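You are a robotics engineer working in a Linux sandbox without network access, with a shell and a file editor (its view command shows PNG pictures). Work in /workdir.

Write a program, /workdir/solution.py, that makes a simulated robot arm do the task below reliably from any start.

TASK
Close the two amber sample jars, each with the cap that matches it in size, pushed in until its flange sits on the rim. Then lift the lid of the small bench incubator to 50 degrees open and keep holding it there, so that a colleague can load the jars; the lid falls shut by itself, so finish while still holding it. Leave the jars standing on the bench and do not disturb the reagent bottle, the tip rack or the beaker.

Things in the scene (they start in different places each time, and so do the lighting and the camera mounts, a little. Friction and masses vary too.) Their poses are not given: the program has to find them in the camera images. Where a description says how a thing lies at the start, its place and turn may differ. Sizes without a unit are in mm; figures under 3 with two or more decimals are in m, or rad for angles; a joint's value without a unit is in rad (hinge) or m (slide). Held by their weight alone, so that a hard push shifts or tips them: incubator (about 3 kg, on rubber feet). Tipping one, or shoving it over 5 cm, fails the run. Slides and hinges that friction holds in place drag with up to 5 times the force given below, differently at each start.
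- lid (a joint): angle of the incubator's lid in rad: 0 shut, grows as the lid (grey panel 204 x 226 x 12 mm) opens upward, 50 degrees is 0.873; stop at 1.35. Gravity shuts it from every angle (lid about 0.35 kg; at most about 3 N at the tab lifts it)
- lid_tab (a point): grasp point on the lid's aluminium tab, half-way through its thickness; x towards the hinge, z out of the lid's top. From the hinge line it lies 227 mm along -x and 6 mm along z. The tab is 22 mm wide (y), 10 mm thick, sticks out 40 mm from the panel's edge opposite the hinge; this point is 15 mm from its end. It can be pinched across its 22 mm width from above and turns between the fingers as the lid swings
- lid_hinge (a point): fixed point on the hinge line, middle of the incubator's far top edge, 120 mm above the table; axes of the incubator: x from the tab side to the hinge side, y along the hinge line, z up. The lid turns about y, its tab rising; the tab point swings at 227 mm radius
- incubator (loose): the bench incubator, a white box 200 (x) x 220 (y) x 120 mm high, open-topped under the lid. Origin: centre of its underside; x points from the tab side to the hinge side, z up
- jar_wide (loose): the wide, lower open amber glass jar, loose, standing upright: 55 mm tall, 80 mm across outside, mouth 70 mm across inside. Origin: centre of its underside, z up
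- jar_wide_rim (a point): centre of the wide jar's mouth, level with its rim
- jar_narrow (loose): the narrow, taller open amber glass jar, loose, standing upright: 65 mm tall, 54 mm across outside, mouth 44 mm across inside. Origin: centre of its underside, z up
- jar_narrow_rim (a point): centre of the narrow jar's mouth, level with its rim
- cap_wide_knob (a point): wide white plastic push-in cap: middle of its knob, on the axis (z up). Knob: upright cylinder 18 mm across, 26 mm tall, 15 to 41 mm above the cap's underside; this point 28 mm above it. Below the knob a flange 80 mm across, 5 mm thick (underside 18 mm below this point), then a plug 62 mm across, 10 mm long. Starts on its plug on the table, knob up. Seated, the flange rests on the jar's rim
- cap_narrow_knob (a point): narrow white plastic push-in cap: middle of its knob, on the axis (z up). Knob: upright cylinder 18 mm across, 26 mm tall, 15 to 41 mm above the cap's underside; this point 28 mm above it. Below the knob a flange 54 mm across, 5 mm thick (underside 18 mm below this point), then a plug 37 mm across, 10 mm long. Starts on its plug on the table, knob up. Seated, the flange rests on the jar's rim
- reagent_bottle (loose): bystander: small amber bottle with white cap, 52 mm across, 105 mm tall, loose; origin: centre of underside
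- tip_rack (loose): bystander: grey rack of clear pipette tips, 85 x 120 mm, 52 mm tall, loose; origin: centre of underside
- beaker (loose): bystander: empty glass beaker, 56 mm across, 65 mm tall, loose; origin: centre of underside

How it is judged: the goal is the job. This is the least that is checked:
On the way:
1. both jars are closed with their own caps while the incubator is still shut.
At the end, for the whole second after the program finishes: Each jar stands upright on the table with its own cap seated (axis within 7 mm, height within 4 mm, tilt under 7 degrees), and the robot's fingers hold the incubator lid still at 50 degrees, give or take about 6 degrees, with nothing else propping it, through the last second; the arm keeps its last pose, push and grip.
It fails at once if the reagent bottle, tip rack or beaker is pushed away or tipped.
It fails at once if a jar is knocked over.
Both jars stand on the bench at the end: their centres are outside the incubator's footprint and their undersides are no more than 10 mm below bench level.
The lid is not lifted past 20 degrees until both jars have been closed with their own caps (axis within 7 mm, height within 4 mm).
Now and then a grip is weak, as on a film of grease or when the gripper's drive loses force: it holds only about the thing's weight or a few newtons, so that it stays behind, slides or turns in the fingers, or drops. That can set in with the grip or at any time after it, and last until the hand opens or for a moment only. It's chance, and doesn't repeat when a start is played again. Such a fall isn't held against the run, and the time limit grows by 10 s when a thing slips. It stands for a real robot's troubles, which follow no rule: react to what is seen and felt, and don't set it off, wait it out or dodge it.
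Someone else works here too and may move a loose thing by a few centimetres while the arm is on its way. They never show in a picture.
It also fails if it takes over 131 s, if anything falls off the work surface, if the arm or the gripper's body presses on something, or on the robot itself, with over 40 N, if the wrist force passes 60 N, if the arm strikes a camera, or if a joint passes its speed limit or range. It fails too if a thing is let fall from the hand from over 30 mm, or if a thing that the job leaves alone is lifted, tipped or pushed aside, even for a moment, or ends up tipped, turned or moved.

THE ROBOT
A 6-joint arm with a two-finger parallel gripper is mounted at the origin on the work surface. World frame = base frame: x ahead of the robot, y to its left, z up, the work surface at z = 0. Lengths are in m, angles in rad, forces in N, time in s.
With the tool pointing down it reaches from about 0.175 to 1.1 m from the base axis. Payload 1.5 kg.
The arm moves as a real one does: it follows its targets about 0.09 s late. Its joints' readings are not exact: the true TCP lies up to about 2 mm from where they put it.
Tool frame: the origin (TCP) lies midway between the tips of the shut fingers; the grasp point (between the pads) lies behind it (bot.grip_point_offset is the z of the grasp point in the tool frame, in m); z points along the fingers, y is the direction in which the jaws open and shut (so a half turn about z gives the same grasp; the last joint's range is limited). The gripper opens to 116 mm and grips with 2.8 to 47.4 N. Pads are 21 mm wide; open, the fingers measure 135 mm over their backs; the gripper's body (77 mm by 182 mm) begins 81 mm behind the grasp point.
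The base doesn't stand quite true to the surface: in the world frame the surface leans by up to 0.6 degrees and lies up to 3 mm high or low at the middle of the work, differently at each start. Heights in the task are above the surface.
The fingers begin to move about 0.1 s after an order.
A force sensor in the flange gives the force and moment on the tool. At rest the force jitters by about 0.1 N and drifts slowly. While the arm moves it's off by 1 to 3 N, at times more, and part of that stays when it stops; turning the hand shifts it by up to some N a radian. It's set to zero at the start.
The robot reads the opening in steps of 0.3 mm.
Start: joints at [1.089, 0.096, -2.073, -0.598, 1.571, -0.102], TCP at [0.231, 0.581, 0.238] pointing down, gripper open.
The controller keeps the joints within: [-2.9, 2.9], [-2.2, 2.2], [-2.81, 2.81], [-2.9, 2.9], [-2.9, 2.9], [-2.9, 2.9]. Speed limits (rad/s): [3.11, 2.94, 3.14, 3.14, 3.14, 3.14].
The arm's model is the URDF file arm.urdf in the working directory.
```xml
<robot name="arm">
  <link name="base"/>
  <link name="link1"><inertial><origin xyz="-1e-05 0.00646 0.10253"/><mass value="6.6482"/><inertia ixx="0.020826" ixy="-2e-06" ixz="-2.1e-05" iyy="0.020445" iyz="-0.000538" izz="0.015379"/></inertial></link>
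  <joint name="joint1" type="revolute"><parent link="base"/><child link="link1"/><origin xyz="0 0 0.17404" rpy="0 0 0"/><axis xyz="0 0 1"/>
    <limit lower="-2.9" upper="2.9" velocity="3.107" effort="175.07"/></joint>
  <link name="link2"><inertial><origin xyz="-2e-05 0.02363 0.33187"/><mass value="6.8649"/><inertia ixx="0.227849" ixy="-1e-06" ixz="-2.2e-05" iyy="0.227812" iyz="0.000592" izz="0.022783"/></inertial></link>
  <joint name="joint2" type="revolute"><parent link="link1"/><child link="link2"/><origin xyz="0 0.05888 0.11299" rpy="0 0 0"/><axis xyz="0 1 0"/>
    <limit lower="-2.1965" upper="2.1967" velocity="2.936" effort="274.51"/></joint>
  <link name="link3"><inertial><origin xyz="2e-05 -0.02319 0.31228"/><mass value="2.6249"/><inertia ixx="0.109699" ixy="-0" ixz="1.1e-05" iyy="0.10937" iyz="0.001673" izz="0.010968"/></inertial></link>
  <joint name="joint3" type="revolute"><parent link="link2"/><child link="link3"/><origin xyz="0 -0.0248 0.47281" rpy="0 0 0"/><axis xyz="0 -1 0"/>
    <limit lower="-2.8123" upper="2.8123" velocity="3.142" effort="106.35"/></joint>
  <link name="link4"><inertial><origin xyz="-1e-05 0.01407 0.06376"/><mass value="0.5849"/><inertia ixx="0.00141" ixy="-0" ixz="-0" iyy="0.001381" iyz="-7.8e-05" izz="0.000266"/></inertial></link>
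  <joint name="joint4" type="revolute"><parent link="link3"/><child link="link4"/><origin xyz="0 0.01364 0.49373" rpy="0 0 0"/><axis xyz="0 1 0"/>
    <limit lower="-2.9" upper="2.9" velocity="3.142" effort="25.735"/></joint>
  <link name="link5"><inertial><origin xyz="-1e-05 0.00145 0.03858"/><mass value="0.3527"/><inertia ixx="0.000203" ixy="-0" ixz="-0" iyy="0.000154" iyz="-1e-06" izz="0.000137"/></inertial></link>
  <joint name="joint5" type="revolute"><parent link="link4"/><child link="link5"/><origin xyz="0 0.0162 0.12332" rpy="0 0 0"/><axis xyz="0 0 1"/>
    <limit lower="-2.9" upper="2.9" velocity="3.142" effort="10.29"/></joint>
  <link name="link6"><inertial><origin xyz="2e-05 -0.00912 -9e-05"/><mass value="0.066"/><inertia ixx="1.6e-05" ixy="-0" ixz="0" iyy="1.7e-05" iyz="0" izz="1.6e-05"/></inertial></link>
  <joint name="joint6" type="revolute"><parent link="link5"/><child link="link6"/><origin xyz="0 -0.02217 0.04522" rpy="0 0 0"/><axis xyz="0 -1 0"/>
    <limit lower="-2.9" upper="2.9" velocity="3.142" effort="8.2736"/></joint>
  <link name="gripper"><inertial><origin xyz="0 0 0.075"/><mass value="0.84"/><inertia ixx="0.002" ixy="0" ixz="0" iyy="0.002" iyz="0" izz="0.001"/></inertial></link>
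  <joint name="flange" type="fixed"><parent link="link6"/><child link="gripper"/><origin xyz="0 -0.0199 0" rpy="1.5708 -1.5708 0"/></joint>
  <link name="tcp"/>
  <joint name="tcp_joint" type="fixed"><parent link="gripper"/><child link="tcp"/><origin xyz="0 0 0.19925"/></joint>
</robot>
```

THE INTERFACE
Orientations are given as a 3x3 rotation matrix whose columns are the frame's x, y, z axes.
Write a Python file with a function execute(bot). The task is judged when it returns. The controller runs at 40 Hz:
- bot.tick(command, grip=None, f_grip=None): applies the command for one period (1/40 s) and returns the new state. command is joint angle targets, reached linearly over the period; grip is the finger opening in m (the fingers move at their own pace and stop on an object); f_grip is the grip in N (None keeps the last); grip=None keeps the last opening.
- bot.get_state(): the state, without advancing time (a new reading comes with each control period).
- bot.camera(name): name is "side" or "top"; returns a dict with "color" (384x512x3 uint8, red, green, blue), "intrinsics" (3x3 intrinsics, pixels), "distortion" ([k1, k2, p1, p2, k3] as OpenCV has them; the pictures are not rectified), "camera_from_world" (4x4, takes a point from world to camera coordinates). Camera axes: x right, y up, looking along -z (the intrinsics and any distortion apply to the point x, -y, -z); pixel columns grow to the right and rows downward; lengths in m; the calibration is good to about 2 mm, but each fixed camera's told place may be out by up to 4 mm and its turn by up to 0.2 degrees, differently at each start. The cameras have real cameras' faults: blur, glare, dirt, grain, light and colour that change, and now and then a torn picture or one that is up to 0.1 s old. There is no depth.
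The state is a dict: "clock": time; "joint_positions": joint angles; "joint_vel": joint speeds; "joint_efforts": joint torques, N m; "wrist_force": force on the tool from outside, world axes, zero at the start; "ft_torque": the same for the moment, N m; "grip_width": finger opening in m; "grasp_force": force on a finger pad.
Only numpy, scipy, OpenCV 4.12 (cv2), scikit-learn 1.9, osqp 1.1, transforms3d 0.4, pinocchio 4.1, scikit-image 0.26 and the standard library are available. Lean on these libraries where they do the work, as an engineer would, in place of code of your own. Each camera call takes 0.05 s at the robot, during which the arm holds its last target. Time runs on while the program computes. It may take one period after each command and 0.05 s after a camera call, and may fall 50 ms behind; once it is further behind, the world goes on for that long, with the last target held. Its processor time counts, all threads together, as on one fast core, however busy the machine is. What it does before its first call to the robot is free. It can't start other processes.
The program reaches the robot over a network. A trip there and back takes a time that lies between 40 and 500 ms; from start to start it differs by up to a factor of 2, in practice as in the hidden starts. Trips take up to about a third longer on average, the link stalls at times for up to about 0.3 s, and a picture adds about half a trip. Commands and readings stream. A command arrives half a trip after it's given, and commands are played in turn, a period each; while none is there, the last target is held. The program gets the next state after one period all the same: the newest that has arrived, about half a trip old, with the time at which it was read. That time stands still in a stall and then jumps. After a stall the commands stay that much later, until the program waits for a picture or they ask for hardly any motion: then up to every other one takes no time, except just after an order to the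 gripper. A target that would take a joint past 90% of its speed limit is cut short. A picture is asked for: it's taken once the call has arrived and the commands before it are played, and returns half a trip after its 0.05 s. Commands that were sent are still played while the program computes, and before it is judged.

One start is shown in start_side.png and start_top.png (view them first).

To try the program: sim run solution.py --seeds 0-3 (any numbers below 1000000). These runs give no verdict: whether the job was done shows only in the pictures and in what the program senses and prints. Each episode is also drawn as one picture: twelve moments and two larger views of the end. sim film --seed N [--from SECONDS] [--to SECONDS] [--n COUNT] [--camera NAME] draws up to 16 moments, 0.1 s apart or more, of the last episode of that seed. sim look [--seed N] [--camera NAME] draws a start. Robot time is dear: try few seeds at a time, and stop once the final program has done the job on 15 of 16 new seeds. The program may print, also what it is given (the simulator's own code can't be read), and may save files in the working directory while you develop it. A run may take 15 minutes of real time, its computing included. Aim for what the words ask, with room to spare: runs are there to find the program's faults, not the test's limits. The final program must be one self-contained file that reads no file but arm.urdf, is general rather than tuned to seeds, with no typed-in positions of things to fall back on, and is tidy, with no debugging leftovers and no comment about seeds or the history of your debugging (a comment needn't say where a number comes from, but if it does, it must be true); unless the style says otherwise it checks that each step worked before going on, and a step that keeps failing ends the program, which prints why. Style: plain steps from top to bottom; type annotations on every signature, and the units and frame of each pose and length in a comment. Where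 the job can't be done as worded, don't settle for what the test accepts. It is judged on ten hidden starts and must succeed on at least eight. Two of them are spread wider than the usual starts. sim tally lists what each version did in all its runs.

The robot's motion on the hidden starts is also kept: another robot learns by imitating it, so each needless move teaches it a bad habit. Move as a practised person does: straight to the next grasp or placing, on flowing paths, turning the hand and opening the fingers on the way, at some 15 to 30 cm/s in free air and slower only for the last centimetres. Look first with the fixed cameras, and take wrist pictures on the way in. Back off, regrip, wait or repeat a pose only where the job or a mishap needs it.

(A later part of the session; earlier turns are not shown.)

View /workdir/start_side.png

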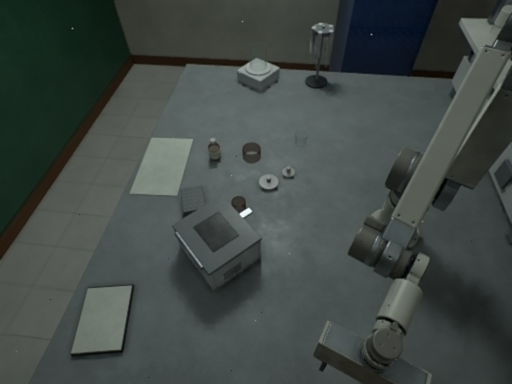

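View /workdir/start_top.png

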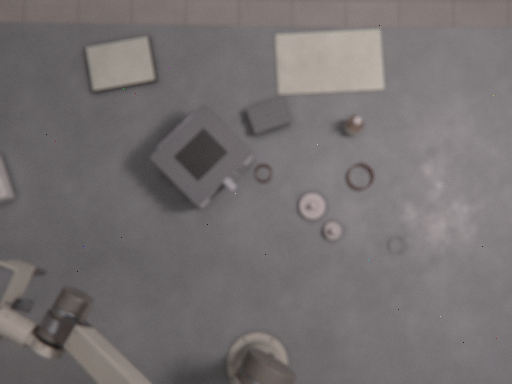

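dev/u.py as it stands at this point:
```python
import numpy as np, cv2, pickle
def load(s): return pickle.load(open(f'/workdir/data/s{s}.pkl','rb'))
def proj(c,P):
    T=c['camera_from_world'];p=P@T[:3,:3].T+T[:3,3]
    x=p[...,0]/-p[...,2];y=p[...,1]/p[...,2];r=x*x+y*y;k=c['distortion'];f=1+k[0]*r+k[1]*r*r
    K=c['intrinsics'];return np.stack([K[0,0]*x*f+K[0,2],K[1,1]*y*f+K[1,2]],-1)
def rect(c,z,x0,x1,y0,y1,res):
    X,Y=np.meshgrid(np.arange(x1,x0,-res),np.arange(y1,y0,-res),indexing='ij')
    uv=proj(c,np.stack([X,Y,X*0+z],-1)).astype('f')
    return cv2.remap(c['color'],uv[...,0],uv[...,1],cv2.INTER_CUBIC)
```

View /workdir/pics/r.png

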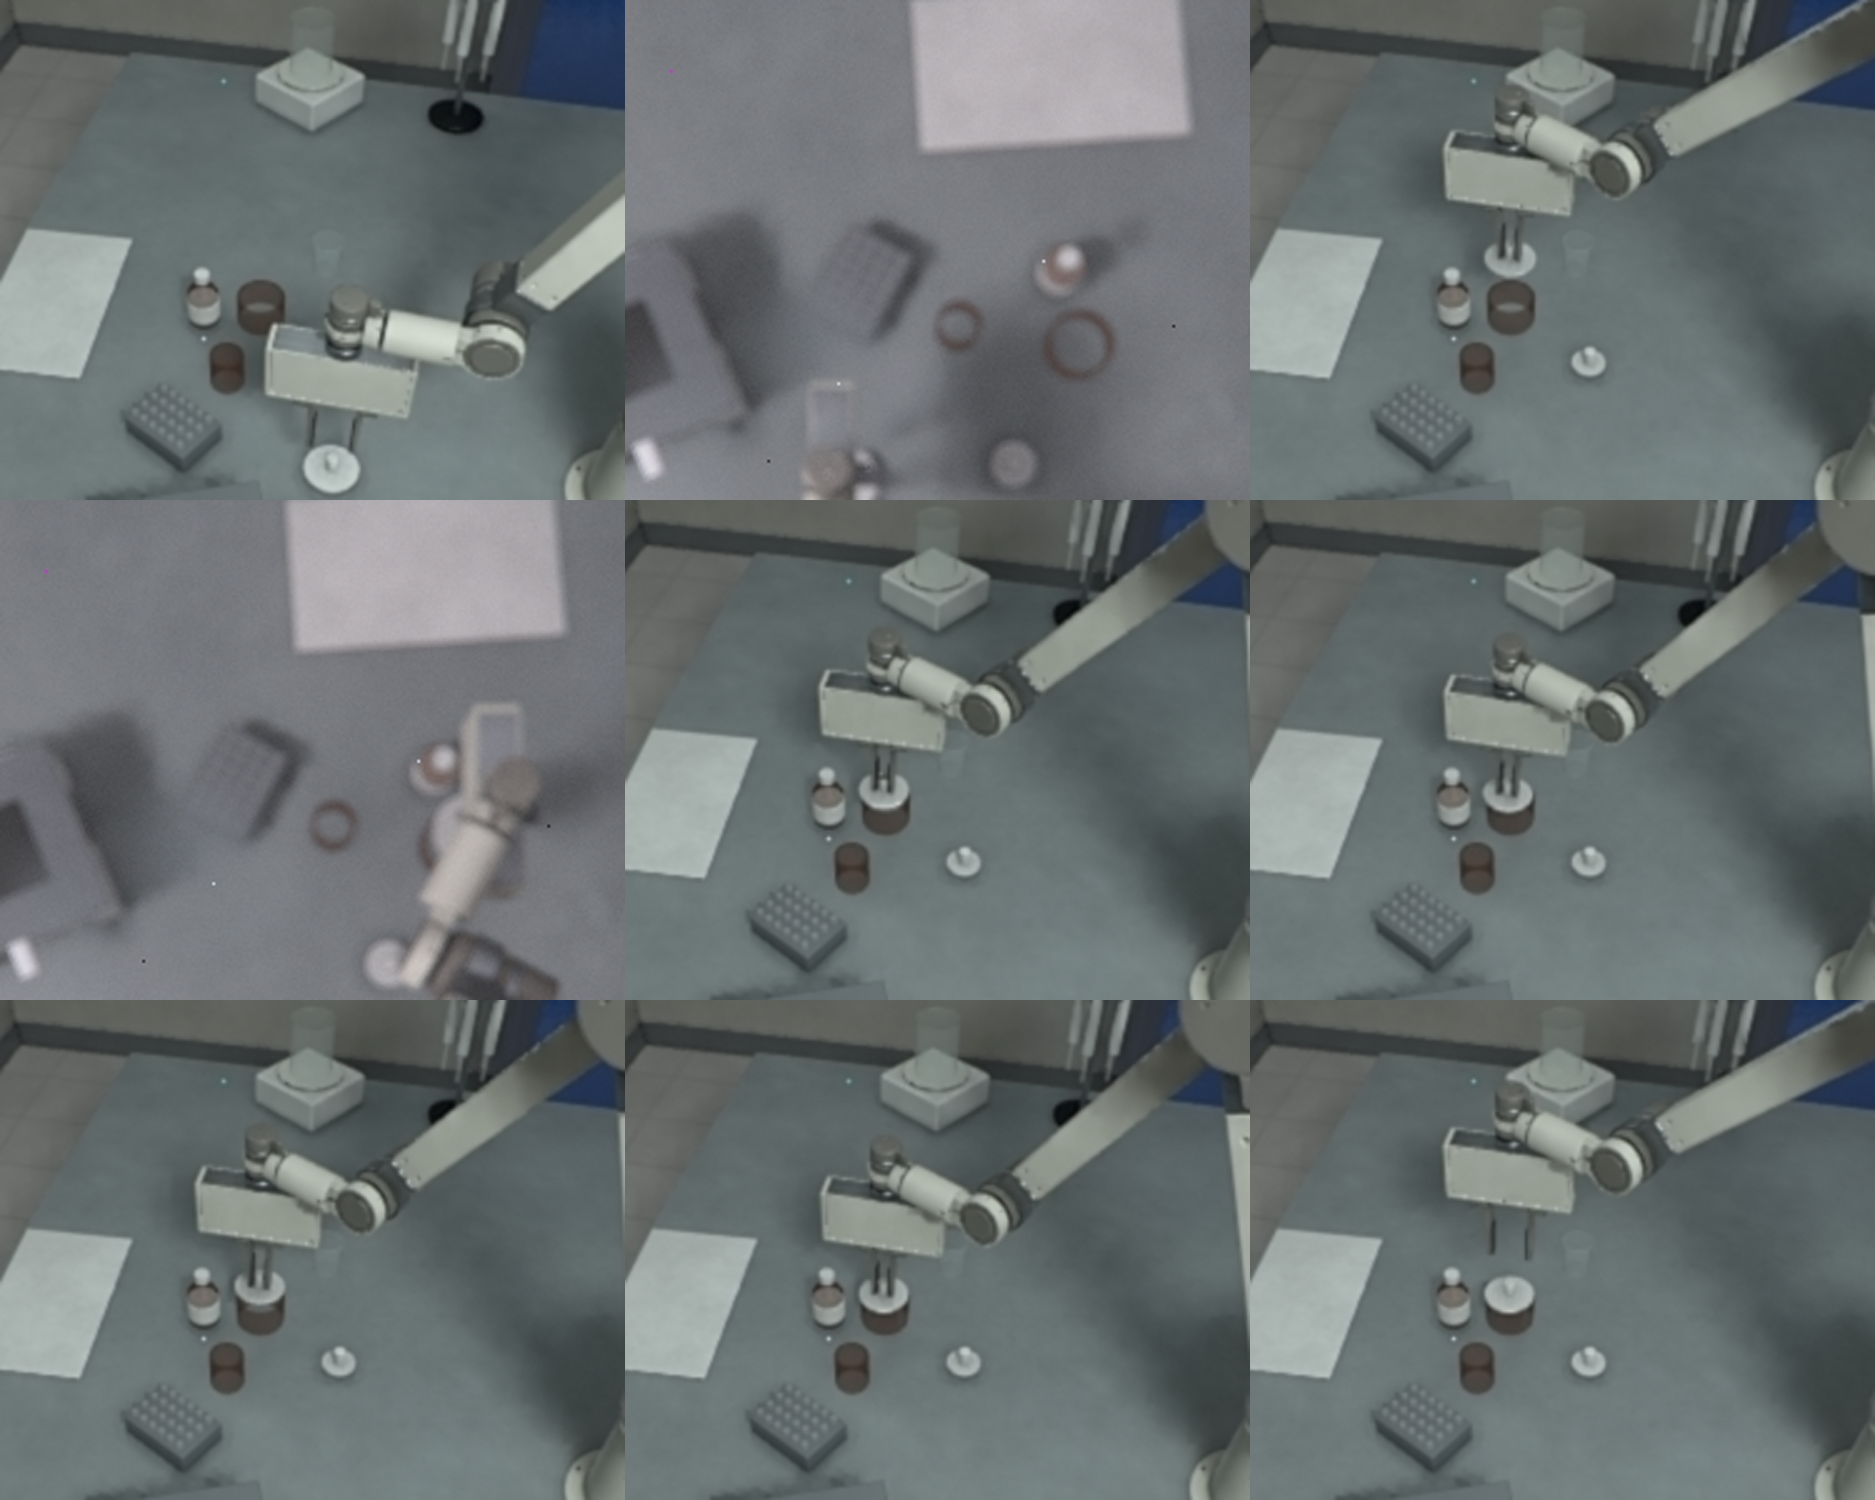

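```bash
cd /workdir; cat > solution.py <<'E'
"""Close two sample jars with their caps, then lift the incubator's lid to 50 degrees and hold it.

Units are m, rad, N and s. Everything is in the world frame unless its comment says otherwise.
A pose is [x, y, z, yaw]:
  of a thing:   the centre of its underside, and the direction of its x axis;
  of the hand:  the grasp point, and the direction in which the jaws open (the tool points down).
"""
from __future__ import annotations

from collections.abc import Callable
from dataclasses import dataclass
from pathlib import Path
from typing import Any

import cv2
import numpy as np
import pinocchio as pin
from scipy.ndimage import uniform_filter1d

cv2.setNumThreads(1)
Array = np.ndarray


@dataclass(frozen=True)
class Size:
    """Dimensions of a jar and its cap."""
    name: str
    radius: float  # m, outside of the jar and of the cap's flange
    mouth: float   # m, inside radius of the jar
    height: float  # m, rim above the jar's underside


SIZES = (Size("wide", 0.040, 0.035, 0.055), Size("narrow", 0.027, 0.022, 0.065))

# Cap, m; heights are above its underside.
PLUG_LENGTH, FLANGE_TOP, KNOB_WIDTH = 0.010, 0.015, 0.018
KNOB_PINCH = 0.034  # grasp point: fingertips clear the flange, gripper body clears the bottle

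# Incubator, m, in its own frame.
HINGE = np.array([0.100, 0.0, 0.120])
TAB_PINCH = np.array([-0.228, 0.0, 0.006])  # from the hinge, lid shut
TAB_WIDTH, TAB_END, TAB_TOP = 0.022, -0.142, 0.131  # width in y, x of its end, z of its top
LID_HALF, LID_TOP = np.array([0.102, 0.113]), 0.133  # half lengths in x and y, z of its top
WINDOW_HALF = np.array([0.050, 0.060])  # dark pane in the middle of the lid, measured in pictures
LID_GOAL = np.radians(50)

# Hand and motion.
BODY_HALF = np.array([0.091, 0.0385])  # m, gripper body along and across the jaws
FINGERTIP = 0.0115                     # m, fingertips below the grasp point
OPENING = 0.050                        # m, between the pads on the way to a grasp
CAP_GRIP, TAB_GRIP = 25.0, 20.0        # N
OVER_GLASS = 0.075                     # m, z that clears the open jars, the rack and the beaker
OVER_BOTTLE = 0.120                    # m, z that clears all but the incubator
OVER_LID = 0.155                       # m, z that clears everything
PERIOD = 1 / 40                        # s
SPEED, CREEP = 0.28, 0.014             # m/s in free air, and into a contact
ACCELERATION = 0.9                     # m/s^2
TURN_LENGTH = 0.15                     # m of path that a radian of yaw counts as
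UP = np.array([0.0, 0.0, 1.0, 0.0])    # pose step of 1 m upward
TRIES = 4

# Vision.
REACH_CENTRE, REACH_HALF = np.array([0.53, 0.0, 0.0, 0.0]), (0.33, 0.52)  # m, bench area searched
SEEN = 0.4  # least match quality (0 to 1) at which an outline counts as found


class Mishap(Exception):
    """A step did not work; the message says why."""


# ---------------------------------------------------------------- geometry

def direction(angle: float) -> Array:
    """Horizontal unit vector [x, y]."""
    return np.array([np.cos(angle), np.sin(angle)])


def about_z(angle: float) -> Array:
    """3x3 rotation about the vertical."""
    return pin.rpy.rpyToMatrix(0.0, 0.0, float(angle))


def to_local(frame: Array, points: Array) -> Array:
    """World points [x, y] (m) in the frame of the pose `frame`."""
    return (points - frame[:2]) @ about_z(frame[3])[:2, :2]


def at_height(pose: Array, z: float) -> Array:
    """The same pose at world height z (m)."""
    return np.array([pose[0], pose[1], z, pose[3]])


def nearest_yaw(yaw: float, reference: float) -> float:
    """The jaw direction `yaw` or its half turn, whichever lies nearer to `reference`."""
    return reference + (yaw - reference + np.pi / 2) % np.pi - np.pi / 2


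def grid(half_x: float, half_y: float, step: float) -> Array:
    """Offsets [x, y] (m) that fill a rectangle around zero."""
    axes = [step * np.arange(-round(h / step), round(h / step) + 1) for h in (half_x, half_y)]
    return np.stack(np.meshgrid(*axes), -1).reshape(-1, 2)


def incubator_gap(incubator: Array, points: Array) -> float:
    """Least horizontal distance (m) from world points [x, y] to the lid or its tab."""
    local = to_local(incubator, points)
    to_lid = np.maximum(np.abs(local) - LID_HALF, 0)
    to_tab = np.maximum(np.abs(local) - [-TAB_END, TAB_WIDTH / 2], 0)
    return float(np.linalg.norm(np.vstack([to_lid, to_tab]), axis=1).min())


def tab_grasp(incubator: Array, angle: float) -> Array:
    """Hand pose that pinches the tab across its width with the lid open by `angle`."""
    local = HINGE + pin.rpy.rpyToMatrix(0.0, float(angle), 0.0) @ TAB_PINCH
    return np.append(incubator[:3] + about_z(incubator[3]) @ local, incubator[3] - np.pi / 2)


# ---------------------------------------------------------------- vision

@dataclass
class Outline:
    """Edge samples of a thing in its own frame; seen from above, `cue` rises to their left."""
    cue: str         # "white" or "amber"
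    points: Array    # m, N x 3
    tangents: Array  # N x 3
    turns: bool = False  # whether the thing's yaw shows


@dataclass
class Match:
    """An outline fitted to a picture."""
    pose: Array     # of the thing, at the height that was assumed
    quality: float  # 0 to 1


class View:
    """One undistorted picture, reduced to the gradients that outlines are matched against."""

    def __init__(self, shot: dict[str, Any], shift: Array) -> None:
        """`shift` [x, y] (m) is added to the camera's told place."""
        intrinsics, extrinsics = np.asarray(shot["intrinsics"]), np.array(shot["camera_from_world"])
        extrinsics[:3, 3] -= extrinsics[:3, :2] @ shift
        self.projection = intrinsics @ np.diag([1.0, -1.0, -1.0]) @ extrinsics[:3]
        self.eye = -extrinsics[:3, :3].T @ extrinsics[:3, 3]  # m

        color = np.asarray(shot["color"])
        median = cv2.medianBlur(color, 3)
        color = np.where(cv2.absdiff(color, median) > 40, median, color)  # stuck pixels
        maps = cv2.initUndistortRectifyMap(intrinsics, np.asarray(shot["distortion"]), None,
                                           intrinsics, color.shape[1::-1], cv2.CV_32FC1)
        color = cv2.remap(color.astype(np.float32), *maps, cv2.INTER_CUBIC,
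                          borderMode=cv2.BORDER_REPLICATE)
        balance = np.median(color[::8, ::8], axis=(0, 1))
        red, green, blue = cv2.split(cv2.GaussianBlur(color, (0, 0), 0.8) / balance)
        white = (red + green + blue) / 3
        self.gradient: dict[str, Array] = {}
        self.edge: dict[str, Array] = {}  # the gradient as a share of the strongest one nearby
        for cue, image in (("white", white), ("amber", 1.5 * (red - (green + blue) / 2) - white)):
            dx, dy = cv2.Sobel(image, -1, 1, 0, scale=1 / 8), cv2.Sobel(image, -1, 0, 1, scale=1 / 8)
            strength = cv2.magnitude(dx, dy)
            scale = cv2.dilate(strength, np.ones((5, 5))) + 0.004 + 2 * np.median(strength[::8, ::8])
            self.gradient[cue] = cv2.merge([dx, dy])
            self.edge[cue] = cv2.merge([dx / scale, dy / scale])

    def bearing(self, pose: Array) -> float:
        """Horizontal direction (rad) in which this camera sees a pose."""
        return float(np.arctan2(pose[1] - self.eye[1], pose[0] - self.eye[0]))

    def lean(self, pose: Array) -> float:
        """Horizontal run per unit of drop of the line of sight to a pose."""
        return float(np.linalg.norm(pose[:2] - self.eye[:2]) / (self.eye[2] - pose[2]))

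    def slide(self, pose: Array, z: float) -> Array:
        """The pose moved along its line of sight to height z (m)."""
        share = (z - self.eye[2]) / (pose[2] - self.eye[2])
        return np.append(self.eye + share * (pose[:3] - self.eye), pose[3])

    def project(self, outline: Outline, pose: Array) -> tuple[Array, Array, Array]:
        """Homogeneous pixels, pixels and rising unit normals of an outline at a pose."""
        turned = self.projection[:, :3] @ about_z(pose[3])
        rays = outline.points @ turned.T + self.projection @ np.append(pose[:3], 1.0)
        ahead = rays + 1e-3 * outline.tangents @ turned.T
        pixels = rays[:, :2] / rays[:, 2:]
        along = ahead[:, :2] / ahead[:, 2:] - pixels
        return rays, pixels, along[:, ::-1] * [1, -1] / np.linalg.norm(along, axis=1, keepdims=True)

    def scores(self, outline: Outline, pose: Array, offsets: Array) -> Array:
        """How well the outline matches at each offset [x, y] (m) from a pose."""
        rays, _, normals = self.project(outline, pose)
        u, v, w = (rays.T.astype(np.float32)[:, :, None]
                   + (self.projection[:, :2] @ offsets.T).astype(np.float32)[:, None, :])
        edge = cv2.remap(self.edge[outline.cue], u / w, v / w, cv2.INTER_LINEAR)
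        return (edge @ normals.astype(np.float32)[:, :, None]).mean(axis=0)[:, 0]

    def refine(self, outline: Outline, pose: Array) -> Match:
        """Robust sub-pixel fit of an outline to the edges that lie near it."""
        pose, axes = pose.copy(), [0, 1, 3] if outline.turns else [0, 1]
        steps, rows = np.linspace(-2.5, 2.5, 41), np.arange(len(outline.points))  # steps in pixels
        damping = np.diag([1e3, 1e3, 1.0][:len(axes)] + [2.0])
        for _ in range(3):
            _, pixels, normals = self.project(outline, pose)
            across = (pixels[:, None] + steps[:, None] * normals[:, None]).astype(np.float32)
            rise, edge = (
                uniform_filter1d((cv2.remap(image[outline.cue], across, None, cv2.INTER_CUBIC)
                                  * normals[:, None]).sum(axis=2), 3, axis=0)
                for image in (self.gradient, self.edge))
            peak = rise.argmax(axis=1)
            strength = edge[rows, peak].clip(0) * (peak > 0) * (peak < len(steps) - 1)
            columns = [((self.project(outline, pose + 1e-4 * np.eye(4)[axis])[1] - pixels)
                        * normals).sum(axis=1) / 1e-4 for axis in axes]
            jacobian = np.column_stack(columns + [np.ones(len(rows))])  # last: swelling by blur
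            miss = steps[peak]
            for tolerance in (1.5, 0.8, 0.5, 0.5):
                weighted = jacobian.T * strength ** 2 / (1 + (miss / tolerance) ** 2)
                change = np.linalg.solve(weighted @ jacobian + damping, weighted @ steps[peak])
                miss = steps[peak] - jacobian @ change
            pose[axes] += change[:-1]
        return Match(pose, float(np.mean(strength * np.exp(-(miss / 0.8) ** 2))))

    def search(self, outline: Outline, pose: Array, reach: float) -> Match:
        """Best fit of an outline within `reach` (m) of a pose."""
        offsets = grid(reach, reach, 0.003)
        best, start = -np.inf, pose
        for turn in np.radians(np.arange(-20, 21, 4)) if outline.turns and reach > 0.02 else [0.0]:
            scores = self.scores(outline, pose + [0, 0, 0, turn], offsets)
            if scores.max() > best:
                best, start = scores.max(), pose + [*offsets[scores.argmax()], 0, turn]
        return self.refine(outline, start)


Stroke = tuple[Array, Array]  # points (m, the thing's frame) and their tangents


def arc(radius: float, z: float, middle: float, half: float, count: int) -> Stroke:
    """Horizontal arc (m) from angle middle - half to middle + half; a negative half runs clockwise."""
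    angles = middle + half * (2 * (np.arange(count) + 0.5) / count - 1)
    cos, sin, zero = np.cos(angles), np.sin(angles), np.zeros(count)
    return np.c_[radius * cos, radius * sin, zero + z], np.sign(half) * np.c_[-sin, cos, zero]


def line(start: list[float], end: list[float], count: int) -> Stroke:
    """Straight stroke between two points (m)."""
    span = np.subtract(end, start)
    return (start + np.outer((np.arange(count) + 0.5) / count, span),
            np.tile(span / np.linalg.norm(span), (count, 1)))


def joined(cue: str, strokes: list[Stroke], turns: bool = False) -> Outline:
    """One outline made of several strokes."""
    return Outline(cue, np.vstack([s[0] for s in strokes]), np.vstack([s[1] for s in strokes]), turns)


def cap_outline(size: Size, view: View, pose: Array, count: int = 20) -> Outline:
    """The white flange as a camera sees it."""
    far = view.bearing(pose)
    return joined("white", [arc(size.radius, FLANGE_TOP, far, np.pi / 2, count),
                            arc(size.radius, (FLANGE_TOP + PLUG_LENGTH) / 2, far + np.pi, np.pi / 2, count)])


def jar_outline(size: Size, view: View, pose: Array, count: int = 20) -> Outline:
    """The amber wall as a camera sees it: a ring from above, a tube from the side."""
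    far, lean = view.bearing(pose), view.lean(pose)
    rim = arc(size.radius, size.height, far, np.pi / 2, count)
    foot = arc(size.radius, 0.0, far + np.pi, np.pi / 2, count)
    if lean < 0.5:
        half = np.arccos(lean * size.height / 2 / size.mouth)
        return joined("amber", [rim, foot, arc(size.mouth, 0.0, far, -half, count * 3 // 4),
                                arc(size.mouth, size.height, far + np.pi, -half, count * 3 // 4)])
    x, y = size.radius * direction(far + np.pi / 2)
    return joined("amber", [rim, line([x, y, size.height], [x, y, 0.0], count // 3),
                            foot, line([-x, -y, 0.0], [-x, -y, size.height], count // 3)])


def lid_outline(count: int = 16) -> Outline:
    """The dark window and the bright tab of the shut lid."""
    corners = [[*(WINDOW_HALF * signs), LID_TOP] for signs in ([1, 1], [1, -1], [-1, -1], [-1, 1])]
    root, side = -LID_HALF[0] - 0.006, TAB_WIDTH / 2  # m
    return joined("white", [line(corners[i - 1], corners[i], count) for i in range(4)]
                  + [line([root, side, TAB_TOP], [TAB_END, side, TAB_TOP], count // 2),
                     line([TAB_END, -side, TAB_TOP], [root, -side, TAB_TOP], count // 2)], turns=True)


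def visible_share(view: View, outline: Outline, pose: Array, incubator: Array) -> float:
    """Share of an outline that the incubator does not hide from a camera."""
    points = pose[:3] + outline.points
    rise = ((LID_TOP - points[:, 2]) / (view.eye[2] - points[:, 2])).clip(0)
    at_lid = points[:, :2] + rise[:, None] * (view.eye[:2] - points[:, :2])
    return float((np.abs(to_local(incubator, at_lid)) > LID_HALF).any(axis=1).mean())


Shape = Callable[..., Outline]  # cap_outline or jar_outline


def find_incubator(top: View, side: View) -> tuple[Match, Match]:
    """Search the bench for the shut lid; returns its fit in each picture."""
    offsets, coarse = grid(*REACH_HALF, 0.009), lid_outline(4)
    yaws = np.radians(np.arange(-180, 180, 10))
    scores = np.array([top.scores(coarse, REACH_CENTRE + [0, 0, 0, yaw], offsets) for yaw in yaws])
    turn, place = np.unravel_index(scores.argmax(), scores.shape)
    pose = REACH_CENTRE + [*offsets[place], 0, yaws[turn]]
    if direction(pose[3]) @ pose[:2] < 0:  # the window fits both ways round; the tab faces the robot
        pose[3] -= np.pi * np.sign(pose[3])
    from_top = top.search(lid_outline(), pose, 0.024)
    if from_top.quality < 0.3:
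        raise Mishap("the incubator was not found")
    return from_top, side.search(lid_outline(), from_top.pose, 0.012)


def find_round(shape: Shape, size: Size, top: View, side: View, taken: list[Array],
               heights: Array) -> tuple[Match, Match]:
    """Search the bench for a cap or jar that stands at one of `heights` (m), away from the poses
    `taken`; returns its fit in each picture."""
    offsets = grid(*REACH_HALF, 0.006)
    coarse = shape(size, top, np.append(top.eye[:2], [0.0, 0.0]), 10)
    coarse.points[:, 2] = coarse.points[:, 2].mean()
    scores = top.scores(coarse, REACH_CENTRE, offsets)
    for pose in taken:
        scores[np.linalg.norm(REACH_CENTRE[:2] + offsets - pose[:2], axis=1) < 0.035] = -1
    candidates = []
    for _ in range(3):
        offset = offsets[scores.argmax()]
        scores[np.linalg.norm(offsets - offset, axis=1) < 0.03] = -1
        pose = REACH_CENTRE + [*offset, 0, 0]
        from_top = top.search(shape(size, top, pose), pose, 0.006)
        poses = [top.slide(from_top.pose, z) for z in heights]
        pose = max(poses, key=lambda p: side.scores(shape(size, side, p), p, grid(0.003, 0.003, 0.003)).max())
        candidates.append((Match(pose, from_top.quality), side.search(shape(size, side, pose), pose, 0.012)))
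    from_top, from_side = max(candidates, key=lambda pair: pair[0].quality + pair[1].quality)
    if from_top.quality < 0.55 and from_top.quality + from_side.quality < 0.85:
        raise Mishap(f"the {size.name} {'cap' if shape is cap_outline else 'jar'} was not found")
    return from_top, from_side


class Scene:
    """Where the things stand, as the two cameras agree on it."""

    def __init__(self, bot: Any) -> None:
        self.bot = bot
        self.shift = {"top": np.zeros(2), "side": np.zeros(2)}  # m, corrections to camera places
        self.incubator = np.zeros(4)
        self.jar: dict[Size, Array] = {}
        self.cap: dict[Size, Array] = {}
        self.side_eye = np.zeros(3)  # m

    def look(self, camera: str) -> View:
        """Take a picture."""
        return View(self.bot.camera(camera), self.shift[camera])

    def survey(self) -> None:
        """Find everything, and split the cameras' common disagreement between them."""
        shots = [self.bot.camera(camera) for camera in ("top", "side")]
        top, side = (View(shot, np.zeros(2)) for shot in shots)
        pairs = [find_incubator(top, side)]
        for size in SIZES:
            for shape in (jar_outline, cap_outline):
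                pairs.append(find_round(shape, size, top, side, [p[0].pose for p in pairs], np.zeros(1)))
        gaps = np.array([(b.pose - a.pose)[:2] for a, b in pairs if b.quality > SEEN])
        if len(gaps) < 3 or np.abs(gaps - np.median(gaps, axis=0)).max() > 0.008:
            raise Mishap("the two cameras disagree")
        gap = np.median(gaps, axis=0)
        self.shift = {"top": 0.45 * gap, "side": -0.55 * gap}
        self.side_eye = side.eye
        poses = []
        for a, b in pairs:
            share = b.quality ** 4 / (a.quality ** 4 + b.quality ** 4)
            poses.append((1 - share) * (a.pose + [*self.shift["top"], 0, 0])
                         + share * (b.pose + [*self.shift["side"], 0, 0]))
        self.incubator = poses[0]
        self.jar, self.cap = dict(zip(SIZES, poses[1::2])), dict(zip(SIZES, poses[2::2]))

    def track(self, view: View, outline: Outline, pose: Array, name: str, share: float = 1.0) -> Array:
        """The present pose of a thing last seen at `pose`, with `share` of its outline in sight."""
        near, far = view.search(outline, pose, 0.003), view.search(outline, pose, 0.066)
        if far.quality > max(near.quality + 0.15, SEEN):
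            return far.pose
        if near.quality < 0.35 * share:
            raise Mishap(f"the {name} is not where it was")
        if near.quality < SEEN:
            return pose
        return near.pose if np.linalg.norm((near.pose - pose)[:2]) > 0.004 else (pose + near.pose) / 2

    def find_again(self, size: Size) -> None:
        """Find a cap wherever it has come to rest, and its jar."""
        top, side = self.look("top"), self.look("side")
        others = [self.cap[other] for other in SIZES if other is not size]
        from_top, from_side = find_round(cap_outline, size, top, side, others, np.arange(0, 0.14, 0.005))
        cap = from_top.pose
        if from_side.quality > SEEN:
            heights = cap[2] + np.arange(-0.02, 0.02, 0.0005)
            cap = min((top.slide(cap, z) for z in heights),
                      key=lambda p: np.linalg.norm(p - side.slide(from_side.pose, p[2])))
        if cap[2] < 0.005 or from_side.quality <= SEEN:
            cap = top.slide(cap, 0.0)
        self.cap[size] = cap
        jar = self.jar[size]
        view = side if np.linalg.norm((cap - jar)[:2]) < 2 * size.radius else top
        self.jar[size] = self.track(view, jar_outline(size, view, jar), jar, f"{size.name} jar", 0.4)


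# ---------------------------------------------------------------- motion

def smooth_path(corners: list[Array], end_speed: float) -> Array:
    """Hand poses, one a period, along straight legs with rounded corners; end_speed in m/s."""
    metric = np.array([1.0, 1.0, 1.0, TURN_LENGTH])
    points = [corners[0] * metric]
    for corner in corners[1:]:
        if np.linalg.norm(corner * metric - points[-1]) > 1e-4:
            points.append(corner * metric)
    if len(points) < 2:
        return np.array(corners[-1:])
    t = np.linspace(0, 1, 25)[:, None]
    pieces, last = [], points[0]
    for index in range(1, len(points) - 1):
        before, corner, after = points[index - 1:index + 2]
        room_in = np.linalg.norm(corner - last)
        room_out = np.linalg.norm(after - corner) * (1.0 if index == len(points) - 2 else 0.5)
        enter = corner + (before - corner) * min(0.05, 0.9 * room_in) / np.linalg.norm(before - corner)
        leave = corner + (after - corner) * min(0.05, 0.9 * room_out) / np.linalg.norm(after - corner)
        pieces += [last + t[:-1] * (enter - last),
                   ((1 - t) ** 2 * enter + 2 * t * (1 - t) * corner + t ** 2 * leave)[:-1]]
        last = leave
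    path = np.vstack(pieces + [last + t * (points[-1] - last)])
    run = np.append(0, np.linalg.norm(np.diff(path, axis=0), axis=1).cumsum())
    along = np.linspace(0, run[-1], 300)
    path = np.column_stack([np.interp(along, run, axis) for axis in path.T])

    bend = np.linalg.norm(np.gradient(np.gradient(path, along, axis=0), along, axis=0), axis=1)
    limit = np.minimum(SPEED ** 2, 1.5 * ACCELERATION / (uniform_filter1d(bend, 5) + 1e-6))
    limit[0], limit[-1] = 0.0, end_speed ** 2
    speed = np.sqrt((limit + 2 * ACCELERATION * np.abs(along - along[:, None])).min(axis=1))
    times = np.append(0, (2 * np.diff(along) / (speed[1:] + speed[:-1])).cumsum())
    ticks = np.linspace(0, times[-1], int(np.ceil(times[-1] / PERIOD)) + 1)[1:]
    return np.column_stack([np.interp(ticks, times, axis) for axis in path.T]) / metric


class Arm:
    """Drives the hand through poses and reports what it feels."""

    def __init__(self, bot: Any) -> None:
        self.model = pin.buildModelFromUrdf(str(Path(__file__).with_name("arm.urdf")))
        self.data, self.tcp = self.model.createData(), self.model.getFrameId("tcp")
        self.bot = bot
        self.to_grasp = pin.SE3(np.eye(3), np.array([0.0, 0.0, bot.grip_point_offset]))  # tool frame
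        self.joints = np.array(bot.get_state()["joint_positions"])  # rad, last commanded
        self.target = self.pose()  # hand pose last commanded
        self.holding = 0.0         # m, width of the thing in the fingers; 0 if there is none
        self.order: tuple[float | None, float | None] = (None, None)  # opening (m) and grip (N) to send
        self.forces = [np.zeros(3)]  # N, latest wrist readings

    def grasp_frame(self, joints: Array) -> pin.SE3:
        """Tool frame moved to the grasp point."""
        pin.framesForwardKinematics(self.model, self.data, joints)
        return self.data.oMf[self.tcp] * self.to_grasp

    def pose(self) -> Array:
        """Hand pose as last read."""
        frame = self.grasp_frame(np.array(self.bot.get_state()["joint_positions"]))
        return np.append(frame.translation, np.arctan2(frame.rotation[1, 1], frame.rotation[0, 1]))

    def force(self) -> Array:
        """Wrist force (N), averaged over the last periods."""
        return np.mean(self.forces, axis=0)

    def step(self, pose: Array) -> dict[str, Any]:
        """Command a hand pose for one period; a thing that has left the fingers is a mishap."""
        rotation = about_z(pose[3]) @ np.array([[0.0, 1.0, 0.0], [1.0, 0.0, 0.0], [0.0, 0.0, -1.0]])
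        goal = pin.SE3(rotation, pose[:3].copy()) * self.to_grasp.inverse()
        joints = self.joints
        for _ in range(3):
            jacobian = pin.computeFrameJacobian(self.model, self.data, joints, self.tcp, pin.LOCAL)
            pin.framesForwardKinematics(self.model, self.data, joints)
            joints = joints + np.linalg.solve(jacobian, pin.log6(self.data.oMf[self.tcp].actInv(goal)).vector)
        if (joints < self.model.lowerPositionLimit).any() or (joints > self.model.upperPositionLimit).any():
            raise Mishap("a pose is out of the arm's reach")
        self.joints, self.target = joints, pose.copy()
        state = self.bot.tick(joints, *self.order)
        self.order = (None, None)
        self.forces = self.forces[-2:] + [np.array(state["wrist_force"])]
        return state

    def dropped(self) -> bool:
        """Whether the thing that was held has left the fingers."""
        return self.bot.get_state()["grip_width"] < self.holding - 0.005

    def move(self, *corners: Array, end_speed: float = 0.0) -> None:
        """Flow through hand poses; stop early on a knock or when the thing held is lost."""
        free = self.force()
        for pose in smooth_path([self.target, *corners], end_speed):
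            before = self.target
            self.step(pose)
            if self.dropped():
                self.brake(pose - before)
                raise Mishap("it slipped out of the fingers")
            if pose[2] < before[2] and self.force()[2] - free[2] > 12:
                raise Mishap("the hand met something on its way down")

    def brake(self, stride: Array) -> None:
        """Come to rest from a pose step `stride` per period."""
        for share in np.linspace(1, 0, 7)[1:]:
            self.step(self.target + share * stride)

    def wait(self, seconds: float) -> None:
        """Hold the pose."""
        for _ in range(round(seconds / PERIOD)):
            self.step(self.target)

    def open(self) -> None:
        """Have the fingers open from the next period on."""
        self.order, self.holding = (OPENING, CAP_GRIP), 0.0

    def close(self, grip: float) -> float:
        """Shut the fingers with `grip` (N); returns the opening (m) at which they stop."""
        self.order = (0.0, grip)
        widths = []
        for _ in range(round(2.0 / PERIOD)):
            state = self.step(self.target)
            widths.append((state["clock"], state["grip_width"]))
            recent = [width for clock, width in widths if clock > state["clock"] - 0.06]
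            touched = state["grasp_force"] > 0.05 or state["grip_width"] < 0.002
            if touched and len(recent) > 2 and np.ptp(recent) < 0.0005:
                break
        return widths[-1][1]


# ---------------------------------------------------------------- steps of the job

def travel_height(scene: Scene, start: Array, end: Array, radius: float) -> float:
    """Lowest z (m) at which something of `radius` (m) passes safely between two poses."""
    gap = incubator_gap(scene.incubator, np.linspace(start[:2], end[:2], 40))
    return OVER_LID if gap < radius + 0.04 else OVER_BOTTLE


def go_over(arm: Arm, scene: Scene, hover: Array) -> None:
    """Bring the empty hand to the pose `hover`, over whatever stands between, turning on the way."""
    z = max(travel_height(scene, arm.target, hover, 0.05) + FINGERTIP, hover[2])
    rise = [at_height(arm.target, z)] if arm.target[2] < z else []
    arm.move(*rise, at_height(hover, z), hover)


def cap_yaw(scene: Scene, cap: Array) -> float:
    """Jaw direction for a cap: square to the side camera's line of sight, so that this camera sees
    between the fingers, and turned from there just enough to keep the body off the incubator."""
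    sight = cap[:2] - scene.side_eye[:2]
    square = nearest_yaw(np.arctan2(sight[1], sight[0]) + np.pi / 2, 0.0)
    body = grid(*BODY_HALF, 0.013)

    def merit(yaw: float) -> float:
        gap = incubator_gap(scene.incubator, cap[:2] + body @ about_z(yaw)[:2, :2].T)
        return min(gap, 0.025) - 0.004 * abs(yaw - square)

    return max(square + np.radians(np.arange(-80, 81, 5)), key=merit)


def pick_cap(arm: Arm, scene: Scene, size: Size) -> Array:
    """Grasp a cap's knob; returns the offset (m, world axes) from the grasp point to its underside."""
    cap, name = scene.cap[size], f"{size.name} cap"
    hover = np.array([*cap[:2], max(OVER_GLASS, cap[2] + 0.06) + FINGERTIP, cap_yaw(scene, cap)])
    flange = cap[:3] + Outline("white", *arc(size.radius, FLANGE_TOP, 0.0, np.pi, 24)).points
    share = share_in_sight(scene, flange)
    if share < 0.5:  # hidden behind the incubator: stop short, where the top camera sees past the hand
        hover += [0, 0.12, 0, 0]
        hover[2] = OVER_LID + FINGERTIP
    arm.open()
    go_over(arm, scene, hover)

    view = scene.look("side" if share >= 0.5 else "top")
    cap = scene.cap[size] = scene.track(view, cap_outline(size, view, cap), cap, name, max(share, 0.5))
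    grasp = np.array([*cap[:2], cap[2] + KNOB_PINCH, cap_yaw(scene, cap)])
    if np.linalg.norm((grasp - hover)[:2]) > 0.005:
        arm.move(at_height(grasp, hover[2]), grasp)
    else:
        arm.move(grasp)
    grip_firmly(arm, KNOB_WIDTH, CAP_GRIP, name)

    hand, jaws = arm.pose(), direction(grasp[3])
    offset = (cap - hand)[:3]
    offset[:2] -= jaws * (offset[:2] @ jaws)  # the pads centre the knob between them
    return offset


def share_in_sight(scene: Scene, points: Array) -> float:
    """Share of world points (m) that the incubator does not hide from the side camera."""
    rise = ((LID_TOP - points[:, 2]) / (scene.side_eye[2] - points[:, 2])).clip(0)
    at_lid = points[:, :2] + rise[:, None] * (scene.side_eye[:2] - points[:, :2])
    return float((np.abs(to_local(scene.incubator, at_lid)) > LID_HALF).any(axis=1).mean())


def grip_firmly(arm: Arm, width: float, grip: float, name: str) -> None:
    """Shut the fingers on something `width` (m) across, once more if the grip (N) feels weak."""
    for _ in range(TRIES):
        if abs(arm.close(grip) - width) > 0.003:
            raise Mishap(f"the fingers missed the {name}")
        if arm.bot.get_state()["grasp_force"] > 0.4 * grip:
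            arm.holding = width
            return
        print(f"weak grip on the {name}: gripping again")
        arm.open()
        arm.wait(0.6)
    raise Mishap(f"the grip on the {name} stays weak")


def aim_cap(arm: Arm, scene: Scene, size: Size, offset: Array) -> Array:
    """Look at the held cap over its jar; returns the hand pose that seats it.
    `offset` (m, world axes) runs from the grasp point to the cap's underside."""
    arm.wait(0.15)
    side = scene.look("side")
    if arm.dropped():
        raise Mishap("it slipped out of the fingers")
    hand, jar = arm.pose(), scene.jar[size]
    outline = jar_outline(size, side, jar)
    jar = scene.jar[size] = scene.track(side, outline, jar, f"{size.name} jar",
                                        share_in_sight(scene, jar[:3] + outline.points))
    expected = np.append(hand[:3] + offset, 0.0)
    held = side.search(cap_outline(size, side, expected), expected, 0.018)
    if held.quality > 0.25:
        away = direction(side.bearing(expected))
        error = (held.pose - expected)[:2]
        depth = error @ away
        if depth < -0.006:  # a cap that has slid down the pads looks nearer than it is
            offset = offset + [*(error - depth * away), depth / side.lean(expected)]
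        else:
            offset = offset + [*(error - 0.7 * depth * away), 0.0]
    return np.append(jar[:3] + [0, 0, size.height - PLUG_LENGTH] - offset, arm.target[3])


def press_cap(arm: Arm, seat: Array) -> tuple[float, Array]:
    """Lower the held cap to the hand pose `seat` until it bears. Returns how far above that pose it
    stopped (m), and where it first bore, from the tool's axis (m, world x and y)."""
    rest = arm.bot.get_state()
    free, free_moment = arm.force(), np.array(rest["ft_torque"])
    above = seat + (PLUG_LENGTH + 0.004) * UP
    if np.linalg.norm((seat - arm.target)[:2]) > 0.008:
        arm.move(at_height(seat, arm.target[2]), above, end_speed=CREEP)
    else:
        arm.move(at_height(seat, above[2] + 0.02), above, end_speed=CREEP)
    for _ in range(round(4.0 / PERIOD)):
        # The target never leads the readings by much, which bounds the force however late they are.
        floor = max(min(arm.pose()[2] - 0.005, seat[2] + 0.006), seat[2] - 0.009)
        z = min(arm.target[2], max(arm.target[2] - CREEP * PERIOD, floor))
        state = arm.step(at_height(seat, z))
        if arm.dropped():
            raise Mishap("it slipped out of the fingers")
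        if arm.force()[2] - free[2] > 5:
            break
    else:
        return -np.inf, np.zeros(2)
    force, moment = state["wrist_force"] - free, state["ft_torque"] - free_moment
    lever = 0.22  # m, force sensor to plug
    bearing = np.array([-moment[1] - lever * force[0], moment[0] - lever * force[1]]) / force[2]
    return arm.pose()[2] - seat[2], bearing


def is_seated(scene: Scene, size: Size) -> bool:
    """Whether the side camera shows the cap lying on its jar's rim."""
    side, jar = scene.look("side"), scene.jar[size]
    seated = at_height(jar, size.height - PLUG_LENGTH)
    cap = side.search(cap_outline(size, side, seated), seated, 0.015)
    error, away = (cap.pose - seated)[:2], direction(side.bearing(seated))
    print("seated?", cap.quality, error @ away, error @ [-away[1], away[0]])
    return bool(cap.quality > 0.25 and np.linalg.norm(error) < 0.007)


def place_cap(arm: Arm, scene: Scene, size: Size, offset: Array) -> None:
    """Carry the held cap to its jar, push it in and let go; `offset` as in aim_cap."""
    nudge = np.zeros(4)  # m, correction felt on the rim
    for _ in range(TRIES):
        jar = scene.jar[size]
        z = travel_height(scene, arm.target, jar, size.radius) - offset[2]
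        hover = np.array([*(jar[:2] - offset[:2]), size.height + 0.04 - offset[2], arm.target[3]])
        if np.linalg.norm((hover - arm.target)[:2]) > 0.02:
            arm.move(at_height(arm.target, z), at_height(hover, z), hover)
        else:
            arm.move(at_height(arm.target, hover[2]))
        seat = aim_cap(arm, scene, size, offset)
        if np.linalg.norm((scene.jar[size] - jar)[:2]) > 0.004:
            nudge[:] = 0
        height, bearing = press_cap(arm, seat + nudge)
        print("pressed", height, bearing)
        if np.isfinite(height) and height < 0.004:
            break
        print(f"the {size.name} cap did not go in: aiming again")
        nudge[:2] -= 0.003 * bearing / max(np.linalg.norm(bearing), 0.01)
    if not np.isfinite(height):
        raise Mishap(f"the {size.name} cap found no rim")
    arm.open()
    arm.wait(0.2)
    if not is_seated(scene, size):
        raise Mishap(f"the {size.name} cap is not seated")
    scene.cap[size] = at_height(scene.jar[size], size.height - PLUG_LENGTH)


def stand_back(arm: Arm, scene: Scene) -> None:
    """Draw the hand back towards the base, out of both cameras' way."""
    lookout = np.array([*(0.25 * direction(np.arctan2(arm.target[1], arm.target[0]))), 0.22, arm.target[3]])
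    arm.move(at_height(arm.target, max(arm.target[2], OVER_LID + KNOB_PINCH)), lookout)


def close_jar(arm: Arm, scene: Scene, size: Size) -> None:
    """Put a jar's cap on it, looking for the cap again after any mishap."""
    for attempt in range(TRIES):
        try:
            if attempt:
                arm.open()
                arm.wait(0.25)
                stand_back(arm, scene)
                scene.find_again(size)
                gap = scene.cap[size] - at_height(scene.jar[size], size.height - PLUG_LENGTH)
                print("again", scene.cap[size], scene.jar[size])
                if np.linalg.norm(gap[:2]) < 0.005 and abs(gap[2]) < 0.003:
                    return
            place_cap(arm, scene, size, pick_cap(arm, scene, size))
            return
        except Mishap as mishap:
            print(f"{size.name} cap: {mishap}")
    raise Mishap(f"the {size.name} jar could not be closed in {TRIES} tries")


def pinch_tab(arm: Arm, scene: Scene) -> Array:
    """Grasp the shut lid's tab; returns the wrist force (N) as read with nothing in the fingers."""
    hover = at_height(tab_grasp(scene.incubator, 0.0), OVER_LID + FINGERTIP)
    arm.open()
    go_over(arm, scene, hover)
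    scene.incubator = scene.track(scene.look("side"), lid_outline(), scene.incubator, "incubator", 0.7)
    arm.wait(0.05)
    free = arm.force()
    grasp = tab_grasp(scene.incubator, 0.0)
    if np.linalg.norm((grasp - hover)[:2]) > 0.005:
        arm.move(at_height(grasp, hover[2]), grasp)
    else:
        arm.move(grasp)

    # A light pinch stops on the nearer side of the tab; centre the hand before gripping hard.
    jaws = direction(grasp[3])
    slack = (arm.close(4.0) - TAB_WIDTH) / 2
    push = (arm.force() - free)[:2] @ jaws
    print("tab", slack, push, arm.pose() - grasp)
    if slack > 0.001:
        scene.incubator[:2] += np.sign(push) * slack * jaws
        arm.move(tab_grasp(scene.incubator, 0.0))
    grip_firmly(arm, TAB_WIDTH, TAB_GRIP, "tab")
    return free


def swing_lid(arm: Arm, scene: Scene, free: Array) -> None:
    """Lead the pinched tab round the hinge, yielding to any pull across its path.
    `free` is the wrist force (N) as read with nothing in the fingers."""
    give = np.zeros(3)  # m
    for t in np.linspace(0, 1, round(2.0 / PERIOD)):
        angle = LID_GOAL * t * t * (3 - 2 * t)
        path = about_z(scene.incubator[3]) @ [np.sin(angle), 0.0, np.cos(angle)]
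        pull = arm.force() - free
        pull -= path * (pull @ path)
        give += 0.0003 * PERIOD * pull * max(0.0, 1 - 2.0 / (np.linalg.norm(pull) + 1e-9))
        before = arm.target
        arm.step(tab_grasp(scene.incubator, angle) + [*give, 0])
        if arm.dropped():
            arm.brake(arm.target - before)
            raise Mishap("the tab slipped out of the fingers")


def lid_angle(scene: Scene) -> float:
    """The lid's angle (rad) at which its window best matches a picture from the top."""
    top, shut = scene.look("top"), lid_outline()

    def score(angle: float) -> float:
        turn = pin.rpy.rpyToMatrix(0.0, float(angle), 0.0)
        outline = Outline(shut.cue, (shut.points - HINGE) @ turn.T + HINGE, shut.tangents @ turn.T)
        return top.scores(outline, scene.incubator, grid(0.003, 0.003, 0.003)).max()

    return max(np.radians(np.arange(0, 70)), key=score)


def hold_lid_open(arm: Arm, scene: Scene) -> None:
    """Lift the lid by its tab and keep holding it, taking the tab again if it slips."""
    for _ in range(TRIES):
        try:
            swing_lid(arm, scene, pinch_tab(arm, scene))
            arm.wait(0.6)
            print("lid", np.degrees(lid_angle(scene)), arm.bot.get_state()["grasp_force"])
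            if arm.dropped():
                raise Mishap("the tab slipped out of the fingers")
            return
        except Mishap as mishap:
            print(f"lid: {mishap}")
    raise Mishap(f"the lid could not be held open in {TRIES} tries")


def survey_bench(scene: Scene) -> None:
    """Find the things, with new pictures if the first ones will not do."""
    for _ in range(TRIES):
        try:
            scene.survey()
            return
        except Mishap as mishap:
            print(f"survey: {mishap}")
    raise Mishap(f"the bench could not be made out in {TRIES} tries")


def shortest_order(arm: Arm, scene: Scene) -> tuple[Size, ...]:
    """The order of the jars that makes the hand's way shortest."""
    def length(order: tuple[Size, ...]) -> float:
        stops = [arm.target, *(where[size] for size in order for where in (scene.cap, scene.jar)),
                 tab_grasp(scene.incubator, 0.0)]
        return float(np.linalg.norm(np.diff(np.array(stops)[:, :2], axis=0), axis=1).sum())

    return min(SIZES, SIZES[::-1], key=length)


def execute(bot: Any) -> None:
    """Do the job."""
    arm, scene = Arm(bot), Scene(bot)
    try:
        survey_bench(scene)
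        for size in shortest_order(arm, scene):
            close_jar(arm, scene, size)
        hold_lid_open(arm, scene)
        print("done: both jars are closed and the lid is held open")
    except Mishap as mishap:
        print(f"stopped: {mishap}")
E
cat > dev/t2.py <<'E'
import sys; sys.path.insert(0,'/workdir')
from solution import *; import solution as S; from u import load; import time
class B:
    def __init__(s,d,i): s.d,s.i=d,i
    def camera(s,n): return s.d[n][s.i]
G=[];Rp=[]
for s in range(23):
    d=load(s); out=[]
    for i in(0,1):
        sc=Scene(B(d,i)); t=time.process_time()
        try: sc.survey()
        except Mishap as m: print(s,i,m); continue
        t=time.process_time()-t
        top,side=sc.look('top'),sc.look('side')
        pairs=[find_incubator(top,side)]
        for size in SIZES:
            for shape in (jar_outline, cap_outline): pairs.append(find_round(shape,size,top,side,[p[0].pose for p in pairs],np.zeros(1)))
        G.append([(b.pose-a.pose)[:2]*1e3 for a,b in pairs]); out.append([[a.pose[:2],b.pose[:2]] for a,b in pairs])
        if i==0: print(s,f'{t:.2f}',' '.join(f'{a.quality:.2f}/{b.quality:.2f}' for a,b in pairs),np.abs(G[-1]).max(1).round(1),[round(np.degrees(cap_yaw(sc,sc.cap[z]))) for z in SIZES],sc.incubator.round(2))
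    if len(out)==2: Rp.append(np.diff(out,axis=0)[0]*1e3)
G=np.array(G); print(G.mean(0).round(1).T,G.std(0).round(1).T); print((np.array(Rp).std(0)/2**.5).round(2).reshape(5,4).T)
E
cd dev; OMP_NUM_THREADS=1 python t2.py
```

```text
0 1.85 0.77/0.86 0.58/0.87 0.83/0.91 0.62/0.86 0.83/0.80 [2.6 1.3 1.2 0.9 0.3] [3, 3] [0.56 0.3  0.   0.38]
1 0.41 0.77/0.86 0.62/0.86 0.86/0.91 0.57/0.64 0.85/0.85 [1.7 1.1 0.2 0.3 0.1] [7, 10] [0.59 0.26 0.   0.4 ]
2 0.26 0.66/0.89 0.50/0.89 0.85/0.95 0.50/0.88 0.78/0.82 [3.3 0.5 0.8 1.5 1.9] [5, 1] [0.52 0.34 0.   0.56]
3 0.27 0.83/0.91 0.57/0.85 0.83/0.88 0.61/0.82 0.81/0.75 [1.4 0.4 0.9 1.  0.1] [10, 12] [0.55 0.22 0.   0.33]
4 0.22 0.75/0.77 0.57/0.81 0.87/0.88 0.63/0.77 0.83/0.68 [1.5 1.6 0.6 0.1 2.3] [8, 2] [0.52 0.31 0.   0.42]
5 0.26 0.71/0.86 0.61/0.87 0.89/0.92 0.58/0.81 0.81/0.90 [2.8 0.1 0.4 1.1 0.8] [4, 15] [0.52 0.34 0.   0.63]
6 0.21 0.55/0.88 0.49/0.87 0.78/0.91 0.45/0.84 0.74/0.73 [0.4 0.5 0.1 1.3 0.8] [3, -1] [0.53 0.26 0.   0.38]
7 0.17 0.80/0.89 0.59/0.80 0.84/0.93 0.59/0.58 0.84/0.76 [0.9 0.9 0.  3.7 0.3] [7, 7] [0.54 0.35 0.   0.31]
8 0.18 0.76/0.87 0.65/0.86 0.86/0.92 0.60/0.87 0.73/0.68 [1.7 0.1 0.5 0.5 2. ] [7, 0] [0.49 0.37 0.   0.76]
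9 0.17 0.68/0.84 0.42/0.87 0.82/0.91 0.35/0.85 0.73/0.81 [2.4 2.4 0.5 2.5 1.1] [8, 4] [0.55 0.3  0.   1.03]
10 0.23 0.78/0.85 0.57/0.85 0.87/0.88 0.58/0.58 0.79/0.77 [0.6 1.8 0.7 2.1 0.4] [8, 2] [0.59 0.17 0.   0.2 ]
11 0.22 0.76/0.71 0.61/0.84 0.80/0.43 0.52/0.82 0.55/0.66 [0.5 1.4 0.6 1.6 0.9] [-12, 10] [ 0.54  0.14  0.   -0.21]
12 0.21 0.74/0.79 0.58/0.87 0.85/0.87 0.65/0.88 0.81/0.55 [5.  0.3 0.1 0.5 1.8] [2, 7] [0.48 0.41 0.   0.54]
13 0.23 0.53/0.89 0.40/0.87 0.82/0.94 0.54/0.88 0.71/0.79 [1.7 0.6 0.4 0.5 0.3] [8, 3] [0.52 0.32 0.   0.35]
14 0.39 0.76/0.87 0.62/0.84 0.88/0.91 0.59/0.72 0.86/0.75 [2.1 0.2 0.5 0.3 0.2] [0, 11] [0.63 0.21 0.   0.83]
15 0.29 0.78/0.80 0.63/0.82 0.89/0.93 0.62/0.82 0.86/0.75 [2.4 1.2 0.1 0.9 0.2] [5, 6] [ 0.64  0.26  0.   -0.21]
16 0.29 0.63/0.80 0.45/0.88 0.84/0.89 0.50/0.68 0.78/0.59 [3.  1.3 0.1 0.3 2.9] [6, -2] [0.59 0.16 0.   0.66]
17 0.35 0.75/0.76 0.62/0.80 0.85/0.88 0.62/0.74 0.71/0.68 [0.3 0.  0.7 0.  0.8] [3, 5] [0.55 0.12 0.   0.12]
18 0.22 0.81/0.88 0.63/0.79 0.88/0.92 0.62/0.70 0.81/0.73 [1.4 0.4 0.3 0.8 1. ] [12, 3] [ 0.6   0.25  0.   -0.18]
19 0.22 0.67/0.83 0.61/0.52 0.88/0.90 0.59/0.85 0.82/0.80 [1.4 0.4 0.1 0.1 0.7] [5, 4] [ 0.6   0.21  0.   -0.24]
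20 0.19 0.71/0.85 0.55/0.89 0.87/0.92 0.56/0.87 0.81/0.66 [3.2 0.6 0.7 0.1 0.7] [4, 3] [0.56 0.2  0.   0.46]
21 0.21 0.75/0.79 0.65/0.83 0.83/0.83 0.60/0.83 0.81/0.75 [2.  0.1 1.8 0.7 0.6] [-4, 1] [0.6  0.23 0.   0.5 ]
22 0.26 0.76/0.88 0.59/0.65 0.89/0.93 0.63/0.82 0.83/0.83 [0.8 0.8 0.9 0.6 0.7] [5, 8] [0.57 0.25 0.   0.78]
[[-0.4 -0.2  0.2 -0.3  0.4]
 [ 0.2  0.1  0.  -0.2 -0.5]] [[1.  0.7 0.4 0.7 0.6]
 [2.1 0.8 0.6 1.1 1.1]]
[[0.2  0.09 0.12 0.28 0.18]
 [0.15 0.15 0.11 0.46 0.24]
 [0.08 0.08 0.08 0.11 0.07]
 [0.07 0.08 0.09 0.1  0.08]]
```

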